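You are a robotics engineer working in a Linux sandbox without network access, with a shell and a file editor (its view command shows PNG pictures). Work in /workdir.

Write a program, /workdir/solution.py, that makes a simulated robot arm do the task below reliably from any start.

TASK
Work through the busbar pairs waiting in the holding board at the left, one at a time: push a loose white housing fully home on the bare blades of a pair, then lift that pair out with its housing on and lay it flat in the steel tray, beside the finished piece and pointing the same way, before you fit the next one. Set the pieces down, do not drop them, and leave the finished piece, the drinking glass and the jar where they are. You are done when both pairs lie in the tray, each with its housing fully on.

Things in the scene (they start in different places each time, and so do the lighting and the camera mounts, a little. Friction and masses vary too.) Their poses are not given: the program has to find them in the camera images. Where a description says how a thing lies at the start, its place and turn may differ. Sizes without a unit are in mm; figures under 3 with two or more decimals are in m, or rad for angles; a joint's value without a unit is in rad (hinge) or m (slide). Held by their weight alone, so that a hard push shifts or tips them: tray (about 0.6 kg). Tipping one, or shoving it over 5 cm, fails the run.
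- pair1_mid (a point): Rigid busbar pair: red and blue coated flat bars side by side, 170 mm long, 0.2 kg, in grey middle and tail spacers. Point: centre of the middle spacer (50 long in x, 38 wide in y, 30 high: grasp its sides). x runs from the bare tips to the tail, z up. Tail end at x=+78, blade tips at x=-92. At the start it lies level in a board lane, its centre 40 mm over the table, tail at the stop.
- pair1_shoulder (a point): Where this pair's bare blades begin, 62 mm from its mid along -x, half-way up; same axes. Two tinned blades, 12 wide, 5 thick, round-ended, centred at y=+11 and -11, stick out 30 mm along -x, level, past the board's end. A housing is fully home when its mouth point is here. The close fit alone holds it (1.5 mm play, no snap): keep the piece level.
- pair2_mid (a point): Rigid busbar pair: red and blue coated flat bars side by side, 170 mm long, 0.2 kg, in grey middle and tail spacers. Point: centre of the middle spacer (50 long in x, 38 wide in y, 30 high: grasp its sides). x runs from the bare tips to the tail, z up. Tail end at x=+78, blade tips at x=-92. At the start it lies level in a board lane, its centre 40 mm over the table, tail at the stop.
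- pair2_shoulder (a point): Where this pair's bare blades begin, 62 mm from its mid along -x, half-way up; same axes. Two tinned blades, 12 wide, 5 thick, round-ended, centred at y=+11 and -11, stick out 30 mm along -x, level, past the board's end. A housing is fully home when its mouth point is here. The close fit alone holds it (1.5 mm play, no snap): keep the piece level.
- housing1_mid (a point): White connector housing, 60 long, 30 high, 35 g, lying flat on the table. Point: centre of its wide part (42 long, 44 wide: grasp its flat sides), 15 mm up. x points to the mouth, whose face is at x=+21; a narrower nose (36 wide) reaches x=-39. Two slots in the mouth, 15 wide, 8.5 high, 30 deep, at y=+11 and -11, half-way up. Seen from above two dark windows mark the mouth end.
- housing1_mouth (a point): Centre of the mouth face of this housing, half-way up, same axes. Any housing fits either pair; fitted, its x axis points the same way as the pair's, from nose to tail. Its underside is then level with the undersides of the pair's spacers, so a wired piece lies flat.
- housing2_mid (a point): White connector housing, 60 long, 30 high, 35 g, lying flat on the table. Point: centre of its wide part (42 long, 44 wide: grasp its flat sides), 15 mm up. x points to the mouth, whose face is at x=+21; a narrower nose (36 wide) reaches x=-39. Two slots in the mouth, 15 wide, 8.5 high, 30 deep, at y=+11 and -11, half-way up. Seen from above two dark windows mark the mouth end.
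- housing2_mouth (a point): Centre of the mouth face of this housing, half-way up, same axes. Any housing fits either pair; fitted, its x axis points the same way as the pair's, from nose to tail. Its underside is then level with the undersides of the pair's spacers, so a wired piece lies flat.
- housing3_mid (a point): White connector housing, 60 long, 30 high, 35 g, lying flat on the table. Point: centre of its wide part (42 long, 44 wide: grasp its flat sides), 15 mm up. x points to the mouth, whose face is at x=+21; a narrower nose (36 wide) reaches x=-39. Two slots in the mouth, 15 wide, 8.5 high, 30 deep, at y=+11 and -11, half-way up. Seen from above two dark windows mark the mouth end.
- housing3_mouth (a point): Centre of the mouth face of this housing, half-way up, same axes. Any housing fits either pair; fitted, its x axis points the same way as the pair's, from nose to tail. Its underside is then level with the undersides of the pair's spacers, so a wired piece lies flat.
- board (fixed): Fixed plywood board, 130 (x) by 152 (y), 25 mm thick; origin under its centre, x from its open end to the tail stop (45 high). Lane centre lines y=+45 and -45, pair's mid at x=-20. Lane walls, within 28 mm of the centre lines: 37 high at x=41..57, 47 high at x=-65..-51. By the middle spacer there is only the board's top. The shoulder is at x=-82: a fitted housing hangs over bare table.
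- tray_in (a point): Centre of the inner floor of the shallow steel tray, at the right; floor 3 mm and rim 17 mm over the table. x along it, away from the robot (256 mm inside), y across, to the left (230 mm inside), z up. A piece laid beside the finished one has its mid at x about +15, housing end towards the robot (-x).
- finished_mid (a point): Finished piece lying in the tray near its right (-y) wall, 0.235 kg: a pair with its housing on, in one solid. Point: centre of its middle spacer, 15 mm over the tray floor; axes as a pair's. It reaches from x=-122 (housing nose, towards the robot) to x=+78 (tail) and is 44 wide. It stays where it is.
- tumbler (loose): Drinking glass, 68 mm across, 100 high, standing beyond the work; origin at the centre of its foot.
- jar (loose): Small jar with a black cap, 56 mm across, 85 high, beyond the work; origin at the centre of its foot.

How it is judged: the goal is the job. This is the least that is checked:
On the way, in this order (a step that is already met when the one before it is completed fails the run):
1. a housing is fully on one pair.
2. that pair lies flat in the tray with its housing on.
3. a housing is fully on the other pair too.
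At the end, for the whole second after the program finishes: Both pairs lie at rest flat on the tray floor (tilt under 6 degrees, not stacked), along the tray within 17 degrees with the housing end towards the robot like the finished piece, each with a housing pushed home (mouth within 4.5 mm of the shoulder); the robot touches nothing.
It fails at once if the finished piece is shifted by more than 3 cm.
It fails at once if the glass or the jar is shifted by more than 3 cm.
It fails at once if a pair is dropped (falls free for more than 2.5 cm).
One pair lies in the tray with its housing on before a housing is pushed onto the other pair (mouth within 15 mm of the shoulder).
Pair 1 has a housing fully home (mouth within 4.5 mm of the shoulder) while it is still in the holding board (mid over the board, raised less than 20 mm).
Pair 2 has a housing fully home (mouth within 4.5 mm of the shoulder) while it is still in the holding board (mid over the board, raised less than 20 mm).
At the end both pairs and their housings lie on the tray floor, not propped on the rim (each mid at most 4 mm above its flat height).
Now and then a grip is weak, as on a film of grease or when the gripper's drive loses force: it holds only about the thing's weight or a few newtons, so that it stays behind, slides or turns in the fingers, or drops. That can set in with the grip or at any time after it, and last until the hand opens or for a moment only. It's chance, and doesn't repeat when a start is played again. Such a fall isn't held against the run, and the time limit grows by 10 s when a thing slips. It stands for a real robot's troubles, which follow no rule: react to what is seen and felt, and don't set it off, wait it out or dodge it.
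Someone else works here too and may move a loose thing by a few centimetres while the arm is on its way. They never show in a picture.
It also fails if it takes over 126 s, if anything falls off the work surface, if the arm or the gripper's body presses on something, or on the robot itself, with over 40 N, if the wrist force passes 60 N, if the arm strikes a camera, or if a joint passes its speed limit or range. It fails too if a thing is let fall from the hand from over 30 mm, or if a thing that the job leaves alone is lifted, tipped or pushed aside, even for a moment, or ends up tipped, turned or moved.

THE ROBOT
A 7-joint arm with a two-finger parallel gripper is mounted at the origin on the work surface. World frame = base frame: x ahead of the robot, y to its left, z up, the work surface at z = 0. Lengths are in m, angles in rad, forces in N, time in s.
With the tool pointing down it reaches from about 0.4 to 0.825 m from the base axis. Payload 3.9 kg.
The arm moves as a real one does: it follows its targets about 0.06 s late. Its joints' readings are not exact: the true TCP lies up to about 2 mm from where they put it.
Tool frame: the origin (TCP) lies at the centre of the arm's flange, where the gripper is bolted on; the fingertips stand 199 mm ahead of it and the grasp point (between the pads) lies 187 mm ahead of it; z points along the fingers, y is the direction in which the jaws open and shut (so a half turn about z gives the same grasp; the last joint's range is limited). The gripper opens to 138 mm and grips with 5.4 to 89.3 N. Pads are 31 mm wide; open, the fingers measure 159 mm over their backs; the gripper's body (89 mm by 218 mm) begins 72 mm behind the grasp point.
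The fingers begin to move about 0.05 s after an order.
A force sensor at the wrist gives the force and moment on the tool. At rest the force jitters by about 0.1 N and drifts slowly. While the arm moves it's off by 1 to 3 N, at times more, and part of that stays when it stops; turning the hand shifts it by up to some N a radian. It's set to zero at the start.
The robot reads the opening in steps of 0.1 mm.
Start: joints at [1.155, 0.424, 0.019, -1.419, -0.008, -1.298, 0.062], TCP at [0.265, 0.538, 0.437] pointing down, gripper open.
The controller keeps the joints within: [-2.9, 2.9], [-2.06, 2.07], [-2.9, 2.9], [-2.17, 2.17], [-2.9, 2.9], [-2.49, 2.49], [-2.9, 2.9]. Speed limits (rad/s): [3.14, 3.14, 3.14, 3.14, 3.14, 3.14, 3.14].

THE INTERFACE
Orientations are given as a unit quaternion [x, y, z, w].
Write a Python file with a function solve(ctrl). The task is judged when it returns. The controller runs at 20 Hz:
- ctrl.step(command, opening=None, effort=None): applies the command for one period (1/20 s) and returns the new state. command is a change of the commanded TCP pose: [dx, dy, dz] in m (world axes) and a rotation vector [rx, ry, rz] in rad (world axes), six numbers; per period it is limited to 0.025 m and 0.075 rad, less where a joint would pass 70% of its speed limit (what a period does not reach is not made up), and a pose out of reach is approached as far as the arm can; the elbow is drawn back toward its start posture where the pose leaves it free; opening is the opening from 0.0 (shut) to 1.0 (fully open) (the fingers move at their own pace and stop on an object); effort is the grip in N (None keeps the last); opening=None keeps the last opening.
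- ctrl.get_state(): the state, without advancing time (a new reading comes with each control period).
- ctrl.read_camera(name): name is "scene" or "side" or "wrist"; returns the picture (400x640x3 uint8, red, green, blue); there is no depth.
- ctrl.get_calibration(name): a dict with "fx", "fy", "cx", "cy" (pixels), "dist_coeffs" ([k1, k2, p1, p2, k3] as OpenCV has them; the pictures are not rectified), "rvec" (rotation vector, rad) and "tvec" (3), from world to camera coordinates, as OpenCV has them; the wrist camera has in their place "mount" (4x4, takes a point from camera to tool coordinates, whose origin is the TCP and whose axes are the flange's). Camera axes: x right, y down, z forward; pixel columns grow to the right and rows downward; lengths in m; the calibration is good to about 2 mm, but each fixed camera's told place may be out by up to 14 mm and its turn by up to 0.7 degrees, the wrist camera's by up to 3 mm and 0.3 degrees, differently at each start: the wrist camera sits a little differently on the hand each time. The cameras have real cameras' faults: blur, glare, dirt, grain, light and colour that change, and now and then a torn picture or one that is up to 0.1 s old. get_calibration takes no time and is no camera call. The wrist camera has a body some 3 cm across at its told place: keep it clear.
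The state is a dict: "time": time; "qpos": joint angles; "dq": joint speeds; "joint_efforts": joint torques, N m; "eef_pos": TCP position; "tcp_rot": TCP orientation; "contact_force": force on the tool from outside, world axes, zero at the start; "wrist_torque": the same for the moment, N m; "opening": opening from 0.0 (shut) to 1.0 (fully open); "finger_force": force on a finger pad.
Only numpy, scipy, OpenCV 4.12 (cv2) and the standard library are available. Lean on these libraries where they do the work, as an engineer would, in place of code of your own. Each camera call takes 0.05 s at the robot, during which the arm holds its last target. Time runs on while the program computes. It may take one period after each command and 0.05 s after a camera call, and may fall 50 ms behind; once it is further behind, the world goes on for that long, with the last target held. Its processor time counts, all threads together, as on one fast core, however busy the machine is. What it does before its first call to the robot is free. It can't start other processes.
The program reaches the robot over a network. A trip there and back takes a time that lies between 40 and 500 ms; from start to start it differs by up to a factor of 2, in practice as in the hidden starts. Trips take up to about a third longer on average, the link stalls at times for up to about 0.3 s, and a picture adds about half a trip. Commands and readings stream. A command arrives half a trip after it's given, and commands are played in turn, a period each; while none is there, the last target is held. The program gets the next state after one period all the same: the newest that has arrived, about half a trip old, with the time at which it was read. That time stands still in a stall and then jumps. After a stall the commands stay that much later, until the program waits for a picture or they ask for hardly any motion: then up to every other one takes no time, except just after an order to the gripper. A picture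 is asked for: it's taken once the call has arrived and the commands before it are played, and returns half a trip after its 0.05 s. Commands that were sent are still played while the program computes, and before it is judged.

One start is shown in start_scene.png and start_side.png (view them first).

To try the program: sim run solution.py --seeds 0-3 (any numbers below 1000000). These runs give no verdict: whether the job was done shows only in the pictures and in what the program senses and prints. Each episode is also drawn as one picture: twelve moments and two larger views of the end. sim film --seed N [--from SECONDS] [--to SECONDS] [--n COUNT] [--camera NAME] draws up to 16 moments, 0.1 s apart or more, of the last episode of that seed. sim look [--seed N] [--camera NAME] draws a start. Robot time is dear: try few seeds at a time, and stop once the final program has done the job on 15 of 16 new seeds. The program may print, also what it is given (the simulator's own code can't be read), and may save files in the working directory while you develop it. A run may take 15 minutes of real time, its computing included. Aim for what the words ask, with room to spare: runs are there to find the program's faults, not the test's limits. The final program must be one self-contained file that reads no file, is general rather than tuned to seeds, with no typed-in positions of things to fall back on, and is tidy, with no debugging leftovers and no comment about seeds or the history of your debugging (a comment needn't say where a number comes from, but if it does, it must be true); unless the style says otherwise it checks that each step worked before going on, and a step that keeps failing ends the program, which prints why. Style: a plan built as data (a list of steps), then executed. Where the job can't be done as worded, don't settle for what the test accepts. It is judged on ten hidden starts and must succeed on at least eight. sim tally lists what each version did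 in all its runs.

View /workdir/start_scene.png

View /workdir/start_side.png

```bash
cd /workdir; ls -la; sim --help; nproc; python3 -c "import cv2,scipy,numpy;print(cv2.__version__,scipy.__version__,numpy.__version__)"
```

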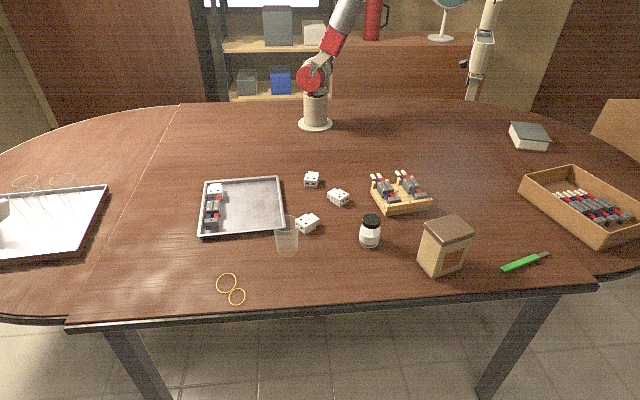

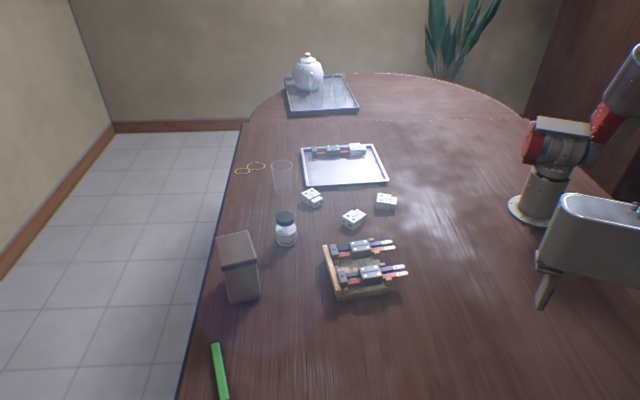

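```text
total 800
drwxr-xr-x  3 agent agent   4096 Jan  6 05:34 .
drwxr-xr-x 23 root  root    4096 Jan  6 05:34 ..
drwxr-xr-x  2 agent agent   4096 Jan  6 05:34 pics
-rw-r--r--  1 agent agent 547725 Jan  1  1970 start_scene.png
-rw-r--r--  1 agent agent 255766 Jan  1  1970 start_side.png
usage: sim [-h] {run,look,film,tally} ...

positional arguments:
  {run,look,film,tally}

options:
  -h, --help            show this help message and exit
4
4.12.0 1.16.1 2.3.5
```

```bash
cd /workdir; sim run --help; sim look --help; sim film --help; sim tally; ls pics
cat > p0.py <<'E'
import numpy as np, cv2, pickle
def solve(ctrl):
    s=ctrl.get_state(); print(s)
    for n in ("scene","side","wrist"):
        print(n, ctrl.get_calibration(n))
        cv2.imwrite(f"pics/p0_{n}.png", ctrl.read_camera(n)[...,::-1])
        print(ctrl.get_state()["time"])
    for i in range(10):
        s=ctrl.step([0,0,0,0,0,0]); print(s["time"], s["eef_pos"])
E
sim run p0.py --seeds 0
```

```text
usage: sim run [-h] [--seeds SEEDS] [--film] program

positional arguments:
  program

options:
  -h, --help     show this help message and exit
  --seeds SEEDS
  --film
usage: sim look [-h] [--seed SEED] [--camera CAMERA]

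options:
  -h, --help       show this help message and exit
  --seed SEED
  --camera CAMERA
usage: sim film [-h] [--seed SEED] [--from START] [--to STOP] [--n N]
                [--camera CAMERA]

options:
  -h, --help       show this help message and exit
  --seed SEED
  --from START
  --to STOP
  --n N
  --camera CAMERA
no runs yet
seed 0: ran (4.04 s)
  peaks (forces smoothed over 0.04 s; joint_speed as a share of its limit): {'wrist_N': 0.06, 'joint_speed': 0.0}
  printed:
    {'time': 0.0, 'qpos': array([ 1.155003  ,  0.42432901,  0.02598417, -1.41975698, -0.0049541 ,
           -1.29599743,  0.05887072]), 'dq': array([-0.00228179, -0.0016083 , -0.00201871,  0.00117508,  0.0006819 ,
            0.00364126,  0.00054463]), 'joint_efforts': array([-7.06215900e-01, -4.23340760e+01, -1.58373310e+00,  1.94330711e+01,
           -1.05153615e+00, -1.39210866e-01,  1.55211339e-02]), 'eef_pos': array([0.2620704 , 0.54034831, 0.43674032]), 'tcp_rot': array([ 0.84694697,  0.53166848, -0.00104992, -0.00289079]), 'contact_force': array([0., 0., 0.]), 'wrist_torque': array([-0.00264676, -0.00171202, -0.00398115]), 'finger_force': 0.0, 'opening': 1.0002762029364733}
    scene {'fx': 360.09444444444443, 'fy': 359.6388888888889, 'cx': 323.3777777777778, 'cy': 199.73888888888888, 'dist_coeffs': array([-0.0562 ,  0.06441,  0.0006 ,  0.00081, -0.02084]), 'rvec': array([ 1.78820008,  1.54399459, -0.72430853]), 'tvec': array([-0.07390568, -0.3488874 ,  1.62107777])}
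    0.4833
    side {'fx': 390.7, 'fy': 390.15, 'cx': 324.14, 'cy': 202.49, 'dist_coeffs': array([-0.05513,  0.06234, -0.00062,  0.00087, -0.02063]), 'rvec': array([ 0.02757057,  2.76460264, -1.41772903]), 'tvec': array([0.64456856, 0.0586302 , 1.16684146])}
    1.1167
    wrist {'fx': 224.26666666666665, 'fy': 239.9, 'cx': 307.56666666666666, 'cy': 193.96666666666667, 'dist_coeffs': array([0., 0., 0., 0., 0.]), 'mount': array([[ 2.19975499e-04, -9.63289059e-01, -2.68466273e-01,
             8.02307546e-02],
           [ 9.99999942e-01,  2.81721711e-04, -1.91472677e-04,
             9.79507041e-04],
           [ 2.60076312e-04, -2.68466215e-01,  9.63289065e-01,
             2.07467176e-02],
           [ 0.00000000e+00,  0.00000000e+00,  0.00000000e+00,
             1.00000000e+00]])}
    1.8583
    1.8917 [0.26210365 0.54038929 0.43686622]
    1.9417 [0.26209891 0.54039232 0.43686563]
    2.0083 [0.26210339 0.54038911 0.43686572]
    2.0583 [0.262103   0.54038957 0.43686693]
    2.1083 [0.26209893 0.54039175 0.43686654]
    2.125 [0.26209966 0.54039173 0.4368665 ]
    2.175 [0.26210514 0.54038898 0.43686674]
    2.225 [0.26209968 0.54039146 0.436865  ]
    2.2583 [0.26209957 0.54039161 0.4368667 ]
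    2.3 [0.26210234 0.54038888 0.4368676 ]
seed 0 drawn, picture: /workdir/pics/film_1_0.png
1 run
```

View /workdir/pics/p0_wrist.png

View /workdir/pics/film_1_0.png

```bash
cd /workdir; for s in 1 2 3 4 5 6; do sim look --seed $s --camera scene; done; ls pics
```

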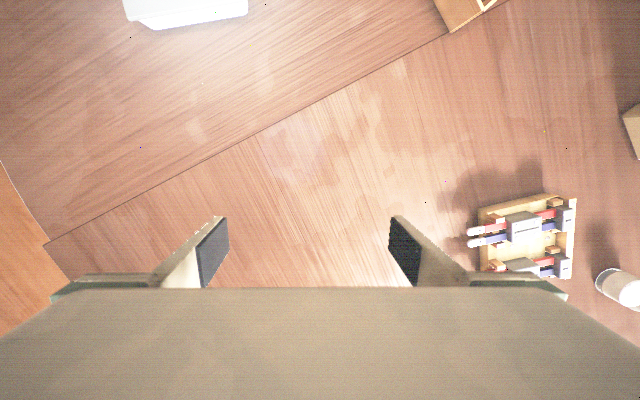

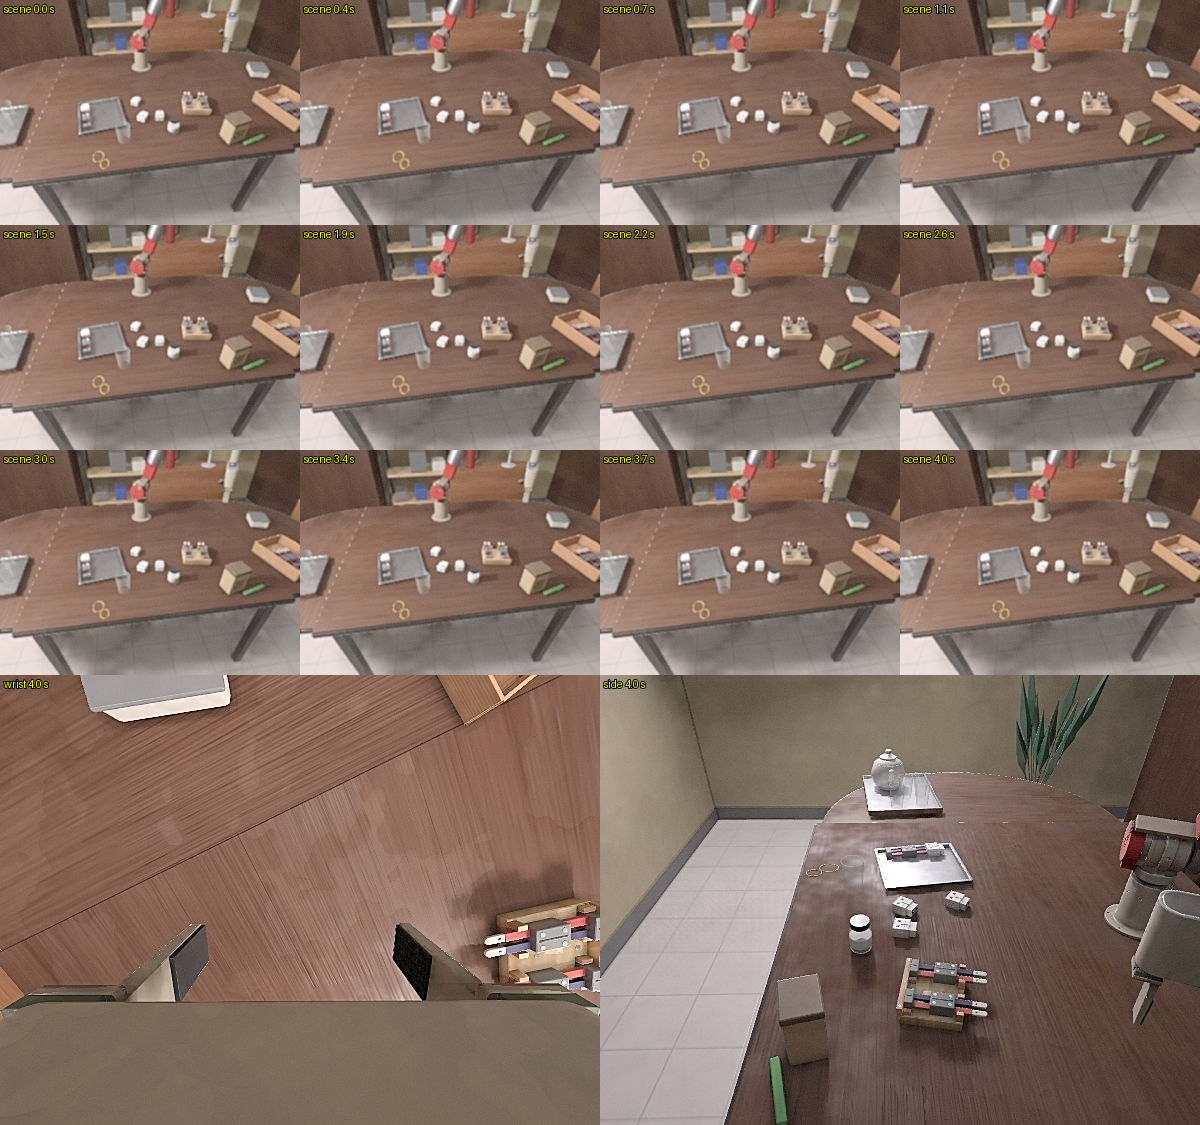

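```text
picture: /workdir/pics/look_1.png
picture: /workdir/pics/look_2.png
picture: /workdir/pics/look_3.png
picture: /workdir/pics/look_4.png
picture: /workdir/pics/look_5.png
picture: /workdir/pics/look_6.png
film_1_0.png
look_1.png
look_2.png
look_3.png
look_4.png
look_5.png
look_6.png
p0_scene.png
p0_side.png
p0_wrist.png
```

```bash
cd /workdir; python3 -c "
import cv2,numpy as np
im=[cv2.imread(f'pics/look_{i}.png') for i in range(1,7)]
print(im[0].shape)
im=[cv2.resize(i[120:320,130:530],None,fx=2,fy=2,interpolation=cv2.INTER_CUBIC) for i in im]
cv2.imwrite('pics/m.png',np.vstack([np.hstack(im[i:i+2]) for i in (0,2,4)]))"
```

View /workdir/pics/m.png

```text
(400, 640, 3)
```

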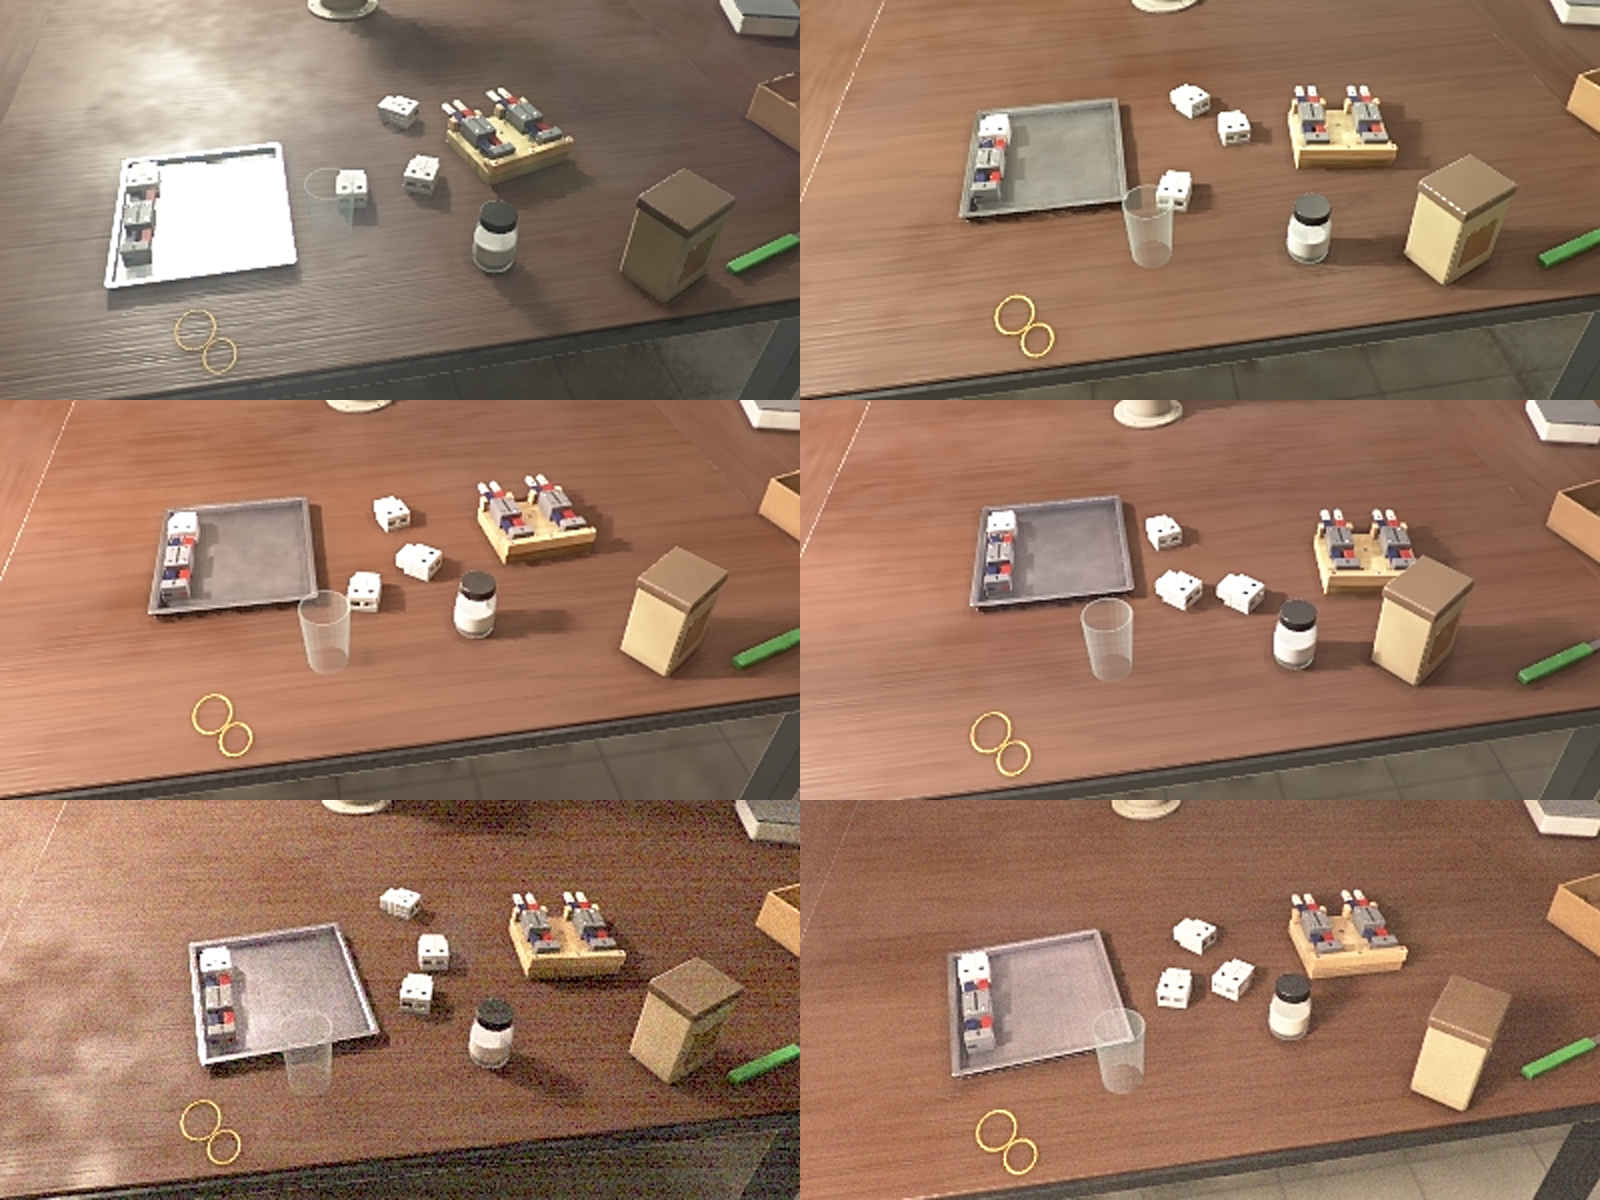

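```bash
cd /workdir; mkdir -p data; cat > p1.py <<'E'
import numpy as np, cv2, pickle, time
from scipy.spatial.transform import Rotation as R
def down(yaw): return R.from_euler('z',yaw)*R.from_euler('x',np.pi)
def solve(ctrl):
    s=ctrl.get_state(); P=[s['eef_pos'].copy(),R.from_quat(s['tcp_rot'])]
    cal={n:ctrl.get_calibration(n) for n in ("scene","side","wrist")}
    shots=[];log=[]
    def move(p,r,v=0.3,op=None):
        p=np.array(p);d=p-P[0];w=(r*P[1].inv()).as_rotvec()
        n=int(max(np.linalg.norm(d)/v,np.linalg.norm(w)/0.8,0.3)*1.5*20)+1
        t=np.linspace(0,1,n+1);u=np.diff(3*t*t-2*t**3)
        for k in u:
            s=ctrl.step(np.r_[d*k,w*k],op);log.append(s)
        P[:]=p,r
    def shot(n='wrist'):
        for i in range(4): log.append(ctrl.step(np.zeros(6)))
        t0=ctrl.get_state()['time']
        im=ctrl.read_camera(n);s=ctrl.get_state();shots.append((n,im,s))
        print(n,round(t0,2),round(s['time'],2),np.round((s['eef_pos']-P[0])*1e3,2),np.round((R.from_quat(s['tcp_rot'])*P[1].inv()).as_rotvec()*1e3,1),s['contact_force'].round(1),s['qpos'].round(2))
    shot('scene');shot('side')
    move([.6,0,.44],down(0));shot();shot()
    move([.56,.2,.33],down(0),op=.55);shot()
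    move([.52,.2,.28],down(0));shot()
    move([.55,0,.30],down(0));shot()
    move([.60,0,.27],down(0));shot()
    move([.58,-.22,.36],down(0));shot()
    pickle.dump((cal,shots,log),open(f"data/a_{int(abs(cal['scene']['tvec'][0])*1e6)}.pkl",'wb'))
    print(int(abs(cal['scene']['tvec'][0])*1e6))
E
sim run p1.py --seeds 0,1,5 2>&1 | tail -60
```

```text
seed 0: ran (16.94 s)
  peaks (forces smoothed over 0.04 s; joint_speed as a share of its limit): {'wrist_N': 6.56, 'joint_speed': 0.2}
  printed:
    scene 0.0 0.64 [0.03 0.04 0.13] [ 0.3 -0.1 -0. ] [-0. -0.  0.] [ 1.15  0.42  0.03 -1.42 -0.   -1.3   0.06]
    side 0.86 1.49 [0.03 0.04 0.12] [ 0.3 -0.1 -0. ] [ 0.  -0.1 -0.1] [ 1.15  0.42  0.03 -1.42 -0.   -1.3   0.06]
    wrist 4.92 5.57 [ 4.19 -1.45 -0.76] [-6.1  3.  -7.4] [ 0.9 -0.8  0.4] [ 0.19  0.48 -0.22 -1.36  0.09 -1.32 -0.02]
    wrist 5.86 6.55 [ 3.34 -2.19  0.93] [-6.   0.4 -8.2] [ 0.8 -0.8 -0.1] [ 0.18  0.47 -0.2  -1.37  0.09 -1.32 -0.01]
    wrist 7.97 8.62 [ 3.13 -2.22  0.71] [-6.1  0.7 -8.3] [ 0.8 -1.  -0. ] [ 0.46  0.52 -0.09 -1.56  0.05 -1.07  0.36]
    wrist 9.37 10.03 [ 4.2  -4.74  0.02] [ -6.4   1.6 -13.1] [ 0.8 -0.7 -0.2] [ 0.48  0.51 -0.09 -1.72  0.05 -0.91  0.39]
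    wrist 11.28 11.96 [ 2.66 -2.33  1.27] [-5.2 -0.4 -8.8] [ 1.2 -0.8 -0.1] [ 0.12  0.48 -0.09 -1.72  0.05 -0.95  0.02]
    wrist 12.66 13.32 [ 3.61 -5.57 -0.24] [ -6.5   0.9 -13.5] [ 1.  -1.  -0.1] [ 0.09  0.59 -0.06 -1.61  0.03 -0.94  0.03]
    wrist 14.71 15.43 [ 3.33 -1.13  0.63] [-3.2  1.8 -4.3] [ 1.1 -0.5  0.3] [-0.28  0.53 -0.04 -1.45  0.02 -1.16 -0.32]
    73905
seed 1: ran (15.15 s)
  peaks (forces smoothed over 0.04 s; joint_speed as a share of its limit): {'wrist_N': 3.92, 'joint_speed': 0.17}
  printed:
    scene 0.05 0.5 [0.04 0.04 0.13] [ 0.3 -0.1 -0. ] [0.1 0.  0.1] [ 1.15  0.42  0.03 -1.42 -0.   -1.3   0.06]
    side 0.68 1.21 [0.03 0.04 0.13] [ 0.3 -0.1 -0. ] [ 0.   0.  -0.1] [ 1.15  0.42  0.03 -1.42 -0.   -1.3   0.06]
    wrist 4.6 5.11 [ 4.22 -1.4  -0.8 ] [-6.3  3.1 -7.2] [-0.6 -0.1  0.4] [ 0.19  0.48 -0.22 -1.36  0.09 -1.32 -0.02]
    wrist 5.3 5.74 [ 3.82 -2.12  1.54] [-6.1 -0.6 -8. ] [-1.   0.2 -0.1] [ 0.18  0.47 -0.2  -1.36  0.09 -1.32 -0.01]
    wrist 7.13 7.6 [ 3.04 -1.91  0.99] [-5.9 -0.1 -7.7] [-0.8  0.   0. ] [ 0.46  0.52 -0.09 -1.56  0.05 -1.07  0.36]
    wrist 8.33 8.83 [ 4.31 -4.31 -0.3 ] [ -6.3   0.9 -12.4] [-0.6 -0.1  0.1] [ 0.48  0.51 -0.09 -1.72  0.05 -0.91  0.39]
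    wrist 10.08 10.62 [2.63 1.89 1.4 ] [-4.4 -0.5 -1.5] [-0.5  1.2 -0.2] [ 0.13  0.48 -0.09 -1.72  0.05 -0.95  0.02]
    wrist 11.28 11.8 [ 3.53 -6.18 -0.2 ] [ -6.4   1.4 -14.6] [-0.8  0.1  0.1] [ 0.08  0.59 -0.06 -1.61  0.03 -0.94  0.03]
    wrist 13.2 13.69 [ 3.77 -0.36  0.38] [-5.2  1.7 -4.4] [-0.6  0.1 -0.2] [-0.28  0.53 -0.04 -1.45  0.02 -1.16 -0.32]
    98753
seed 5: ran (17.03 s)
  peaks (forces smoothed over 0.04 s; joint_speed as a share of its limit): {'wrist_N': 5.4, 'joint_speed': 0.24}
  printed:
    scene 0.03 0.86 [0.03 0.04 0.13] [ 0.3 -0.1 -0. ] [ 0.1 -0.1 -0. ] [ 1.15  0.42  0.03 -1.42 -0.   -1.3   0.06]
    side 1.05 1.67 [0.03 0.04 0.13] [ 0.3 -0.1 -0. ] [-0.1 -0.1 -0.1] [ 1.15  0.42  0.03 -1.42 -0.   -1.3   0.06]
    wrist 5.08 5.71 [ 4.32 -1.52 -0.89] [-6.3  3.  -7.6] [ 0.6 -0.5  0.1] [ 0.19  0.48 -0.22 -1.36  0.09 -1.32 -0.02]
    wrist 5.96 6.61 [ 3.23 -2.23  0.97] [-6.   1.2 -8.2] [ 0.7 -0.1 -0.3] [ 0.18  0.47 -0.2  -1.37  0.09 -1.32 -0.01]
    wrist 7.98 8.77 [ 3.07 -2.28  0.54] [-6.3  1.3 -8.2] [ 0.7 -0.1  0. ] [ 0.45  0.52 -0.09 -1.56  0.05 -1.07  0.36]
    wrist 9.47 10.16 [ 3.8  -3.48  0.25] [ -4.6  -0.3 -12. ] [ 0.7 -0.1  0.1] [ 0.48  0.51 -0.09 -1.72  0.05 -0.91  0.39]
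    wrist 11.44 12.06 [ 2.62 -0.76  1.37] [-5.8 -0.5 -5.3] [ 0.7  0.1 -0.1] [ 0.13  0.48 -0.09 -1.72  0.05 -0.95  0.02]
    wrist 12.79 13.46 [ 3.65 -3.11 -0.34] [-6.1  1.2 -9.8] [ 0.7 -0.2  0.2] [ 0.09  0.59 -0.06 -1.61  0.03 -0.94  0.03]
    wrist 14.81 15.56 [3.95 0.23 0.8 ] [-5.5  0.9 -4. ] [ 0.3 -0.3 -0.3] [-0.28  0.53 -0.04 -1.45  0.02 -1.16 -0.32]
    57057
seed 0 drawn, picture: /workdir/pics/film_4_0.png
seed 1 drawn, picture: /workdir/pics/film_4_1.png
seed 5 drawn, picture: /workdir/pics/film_4_5.png
3 run
```

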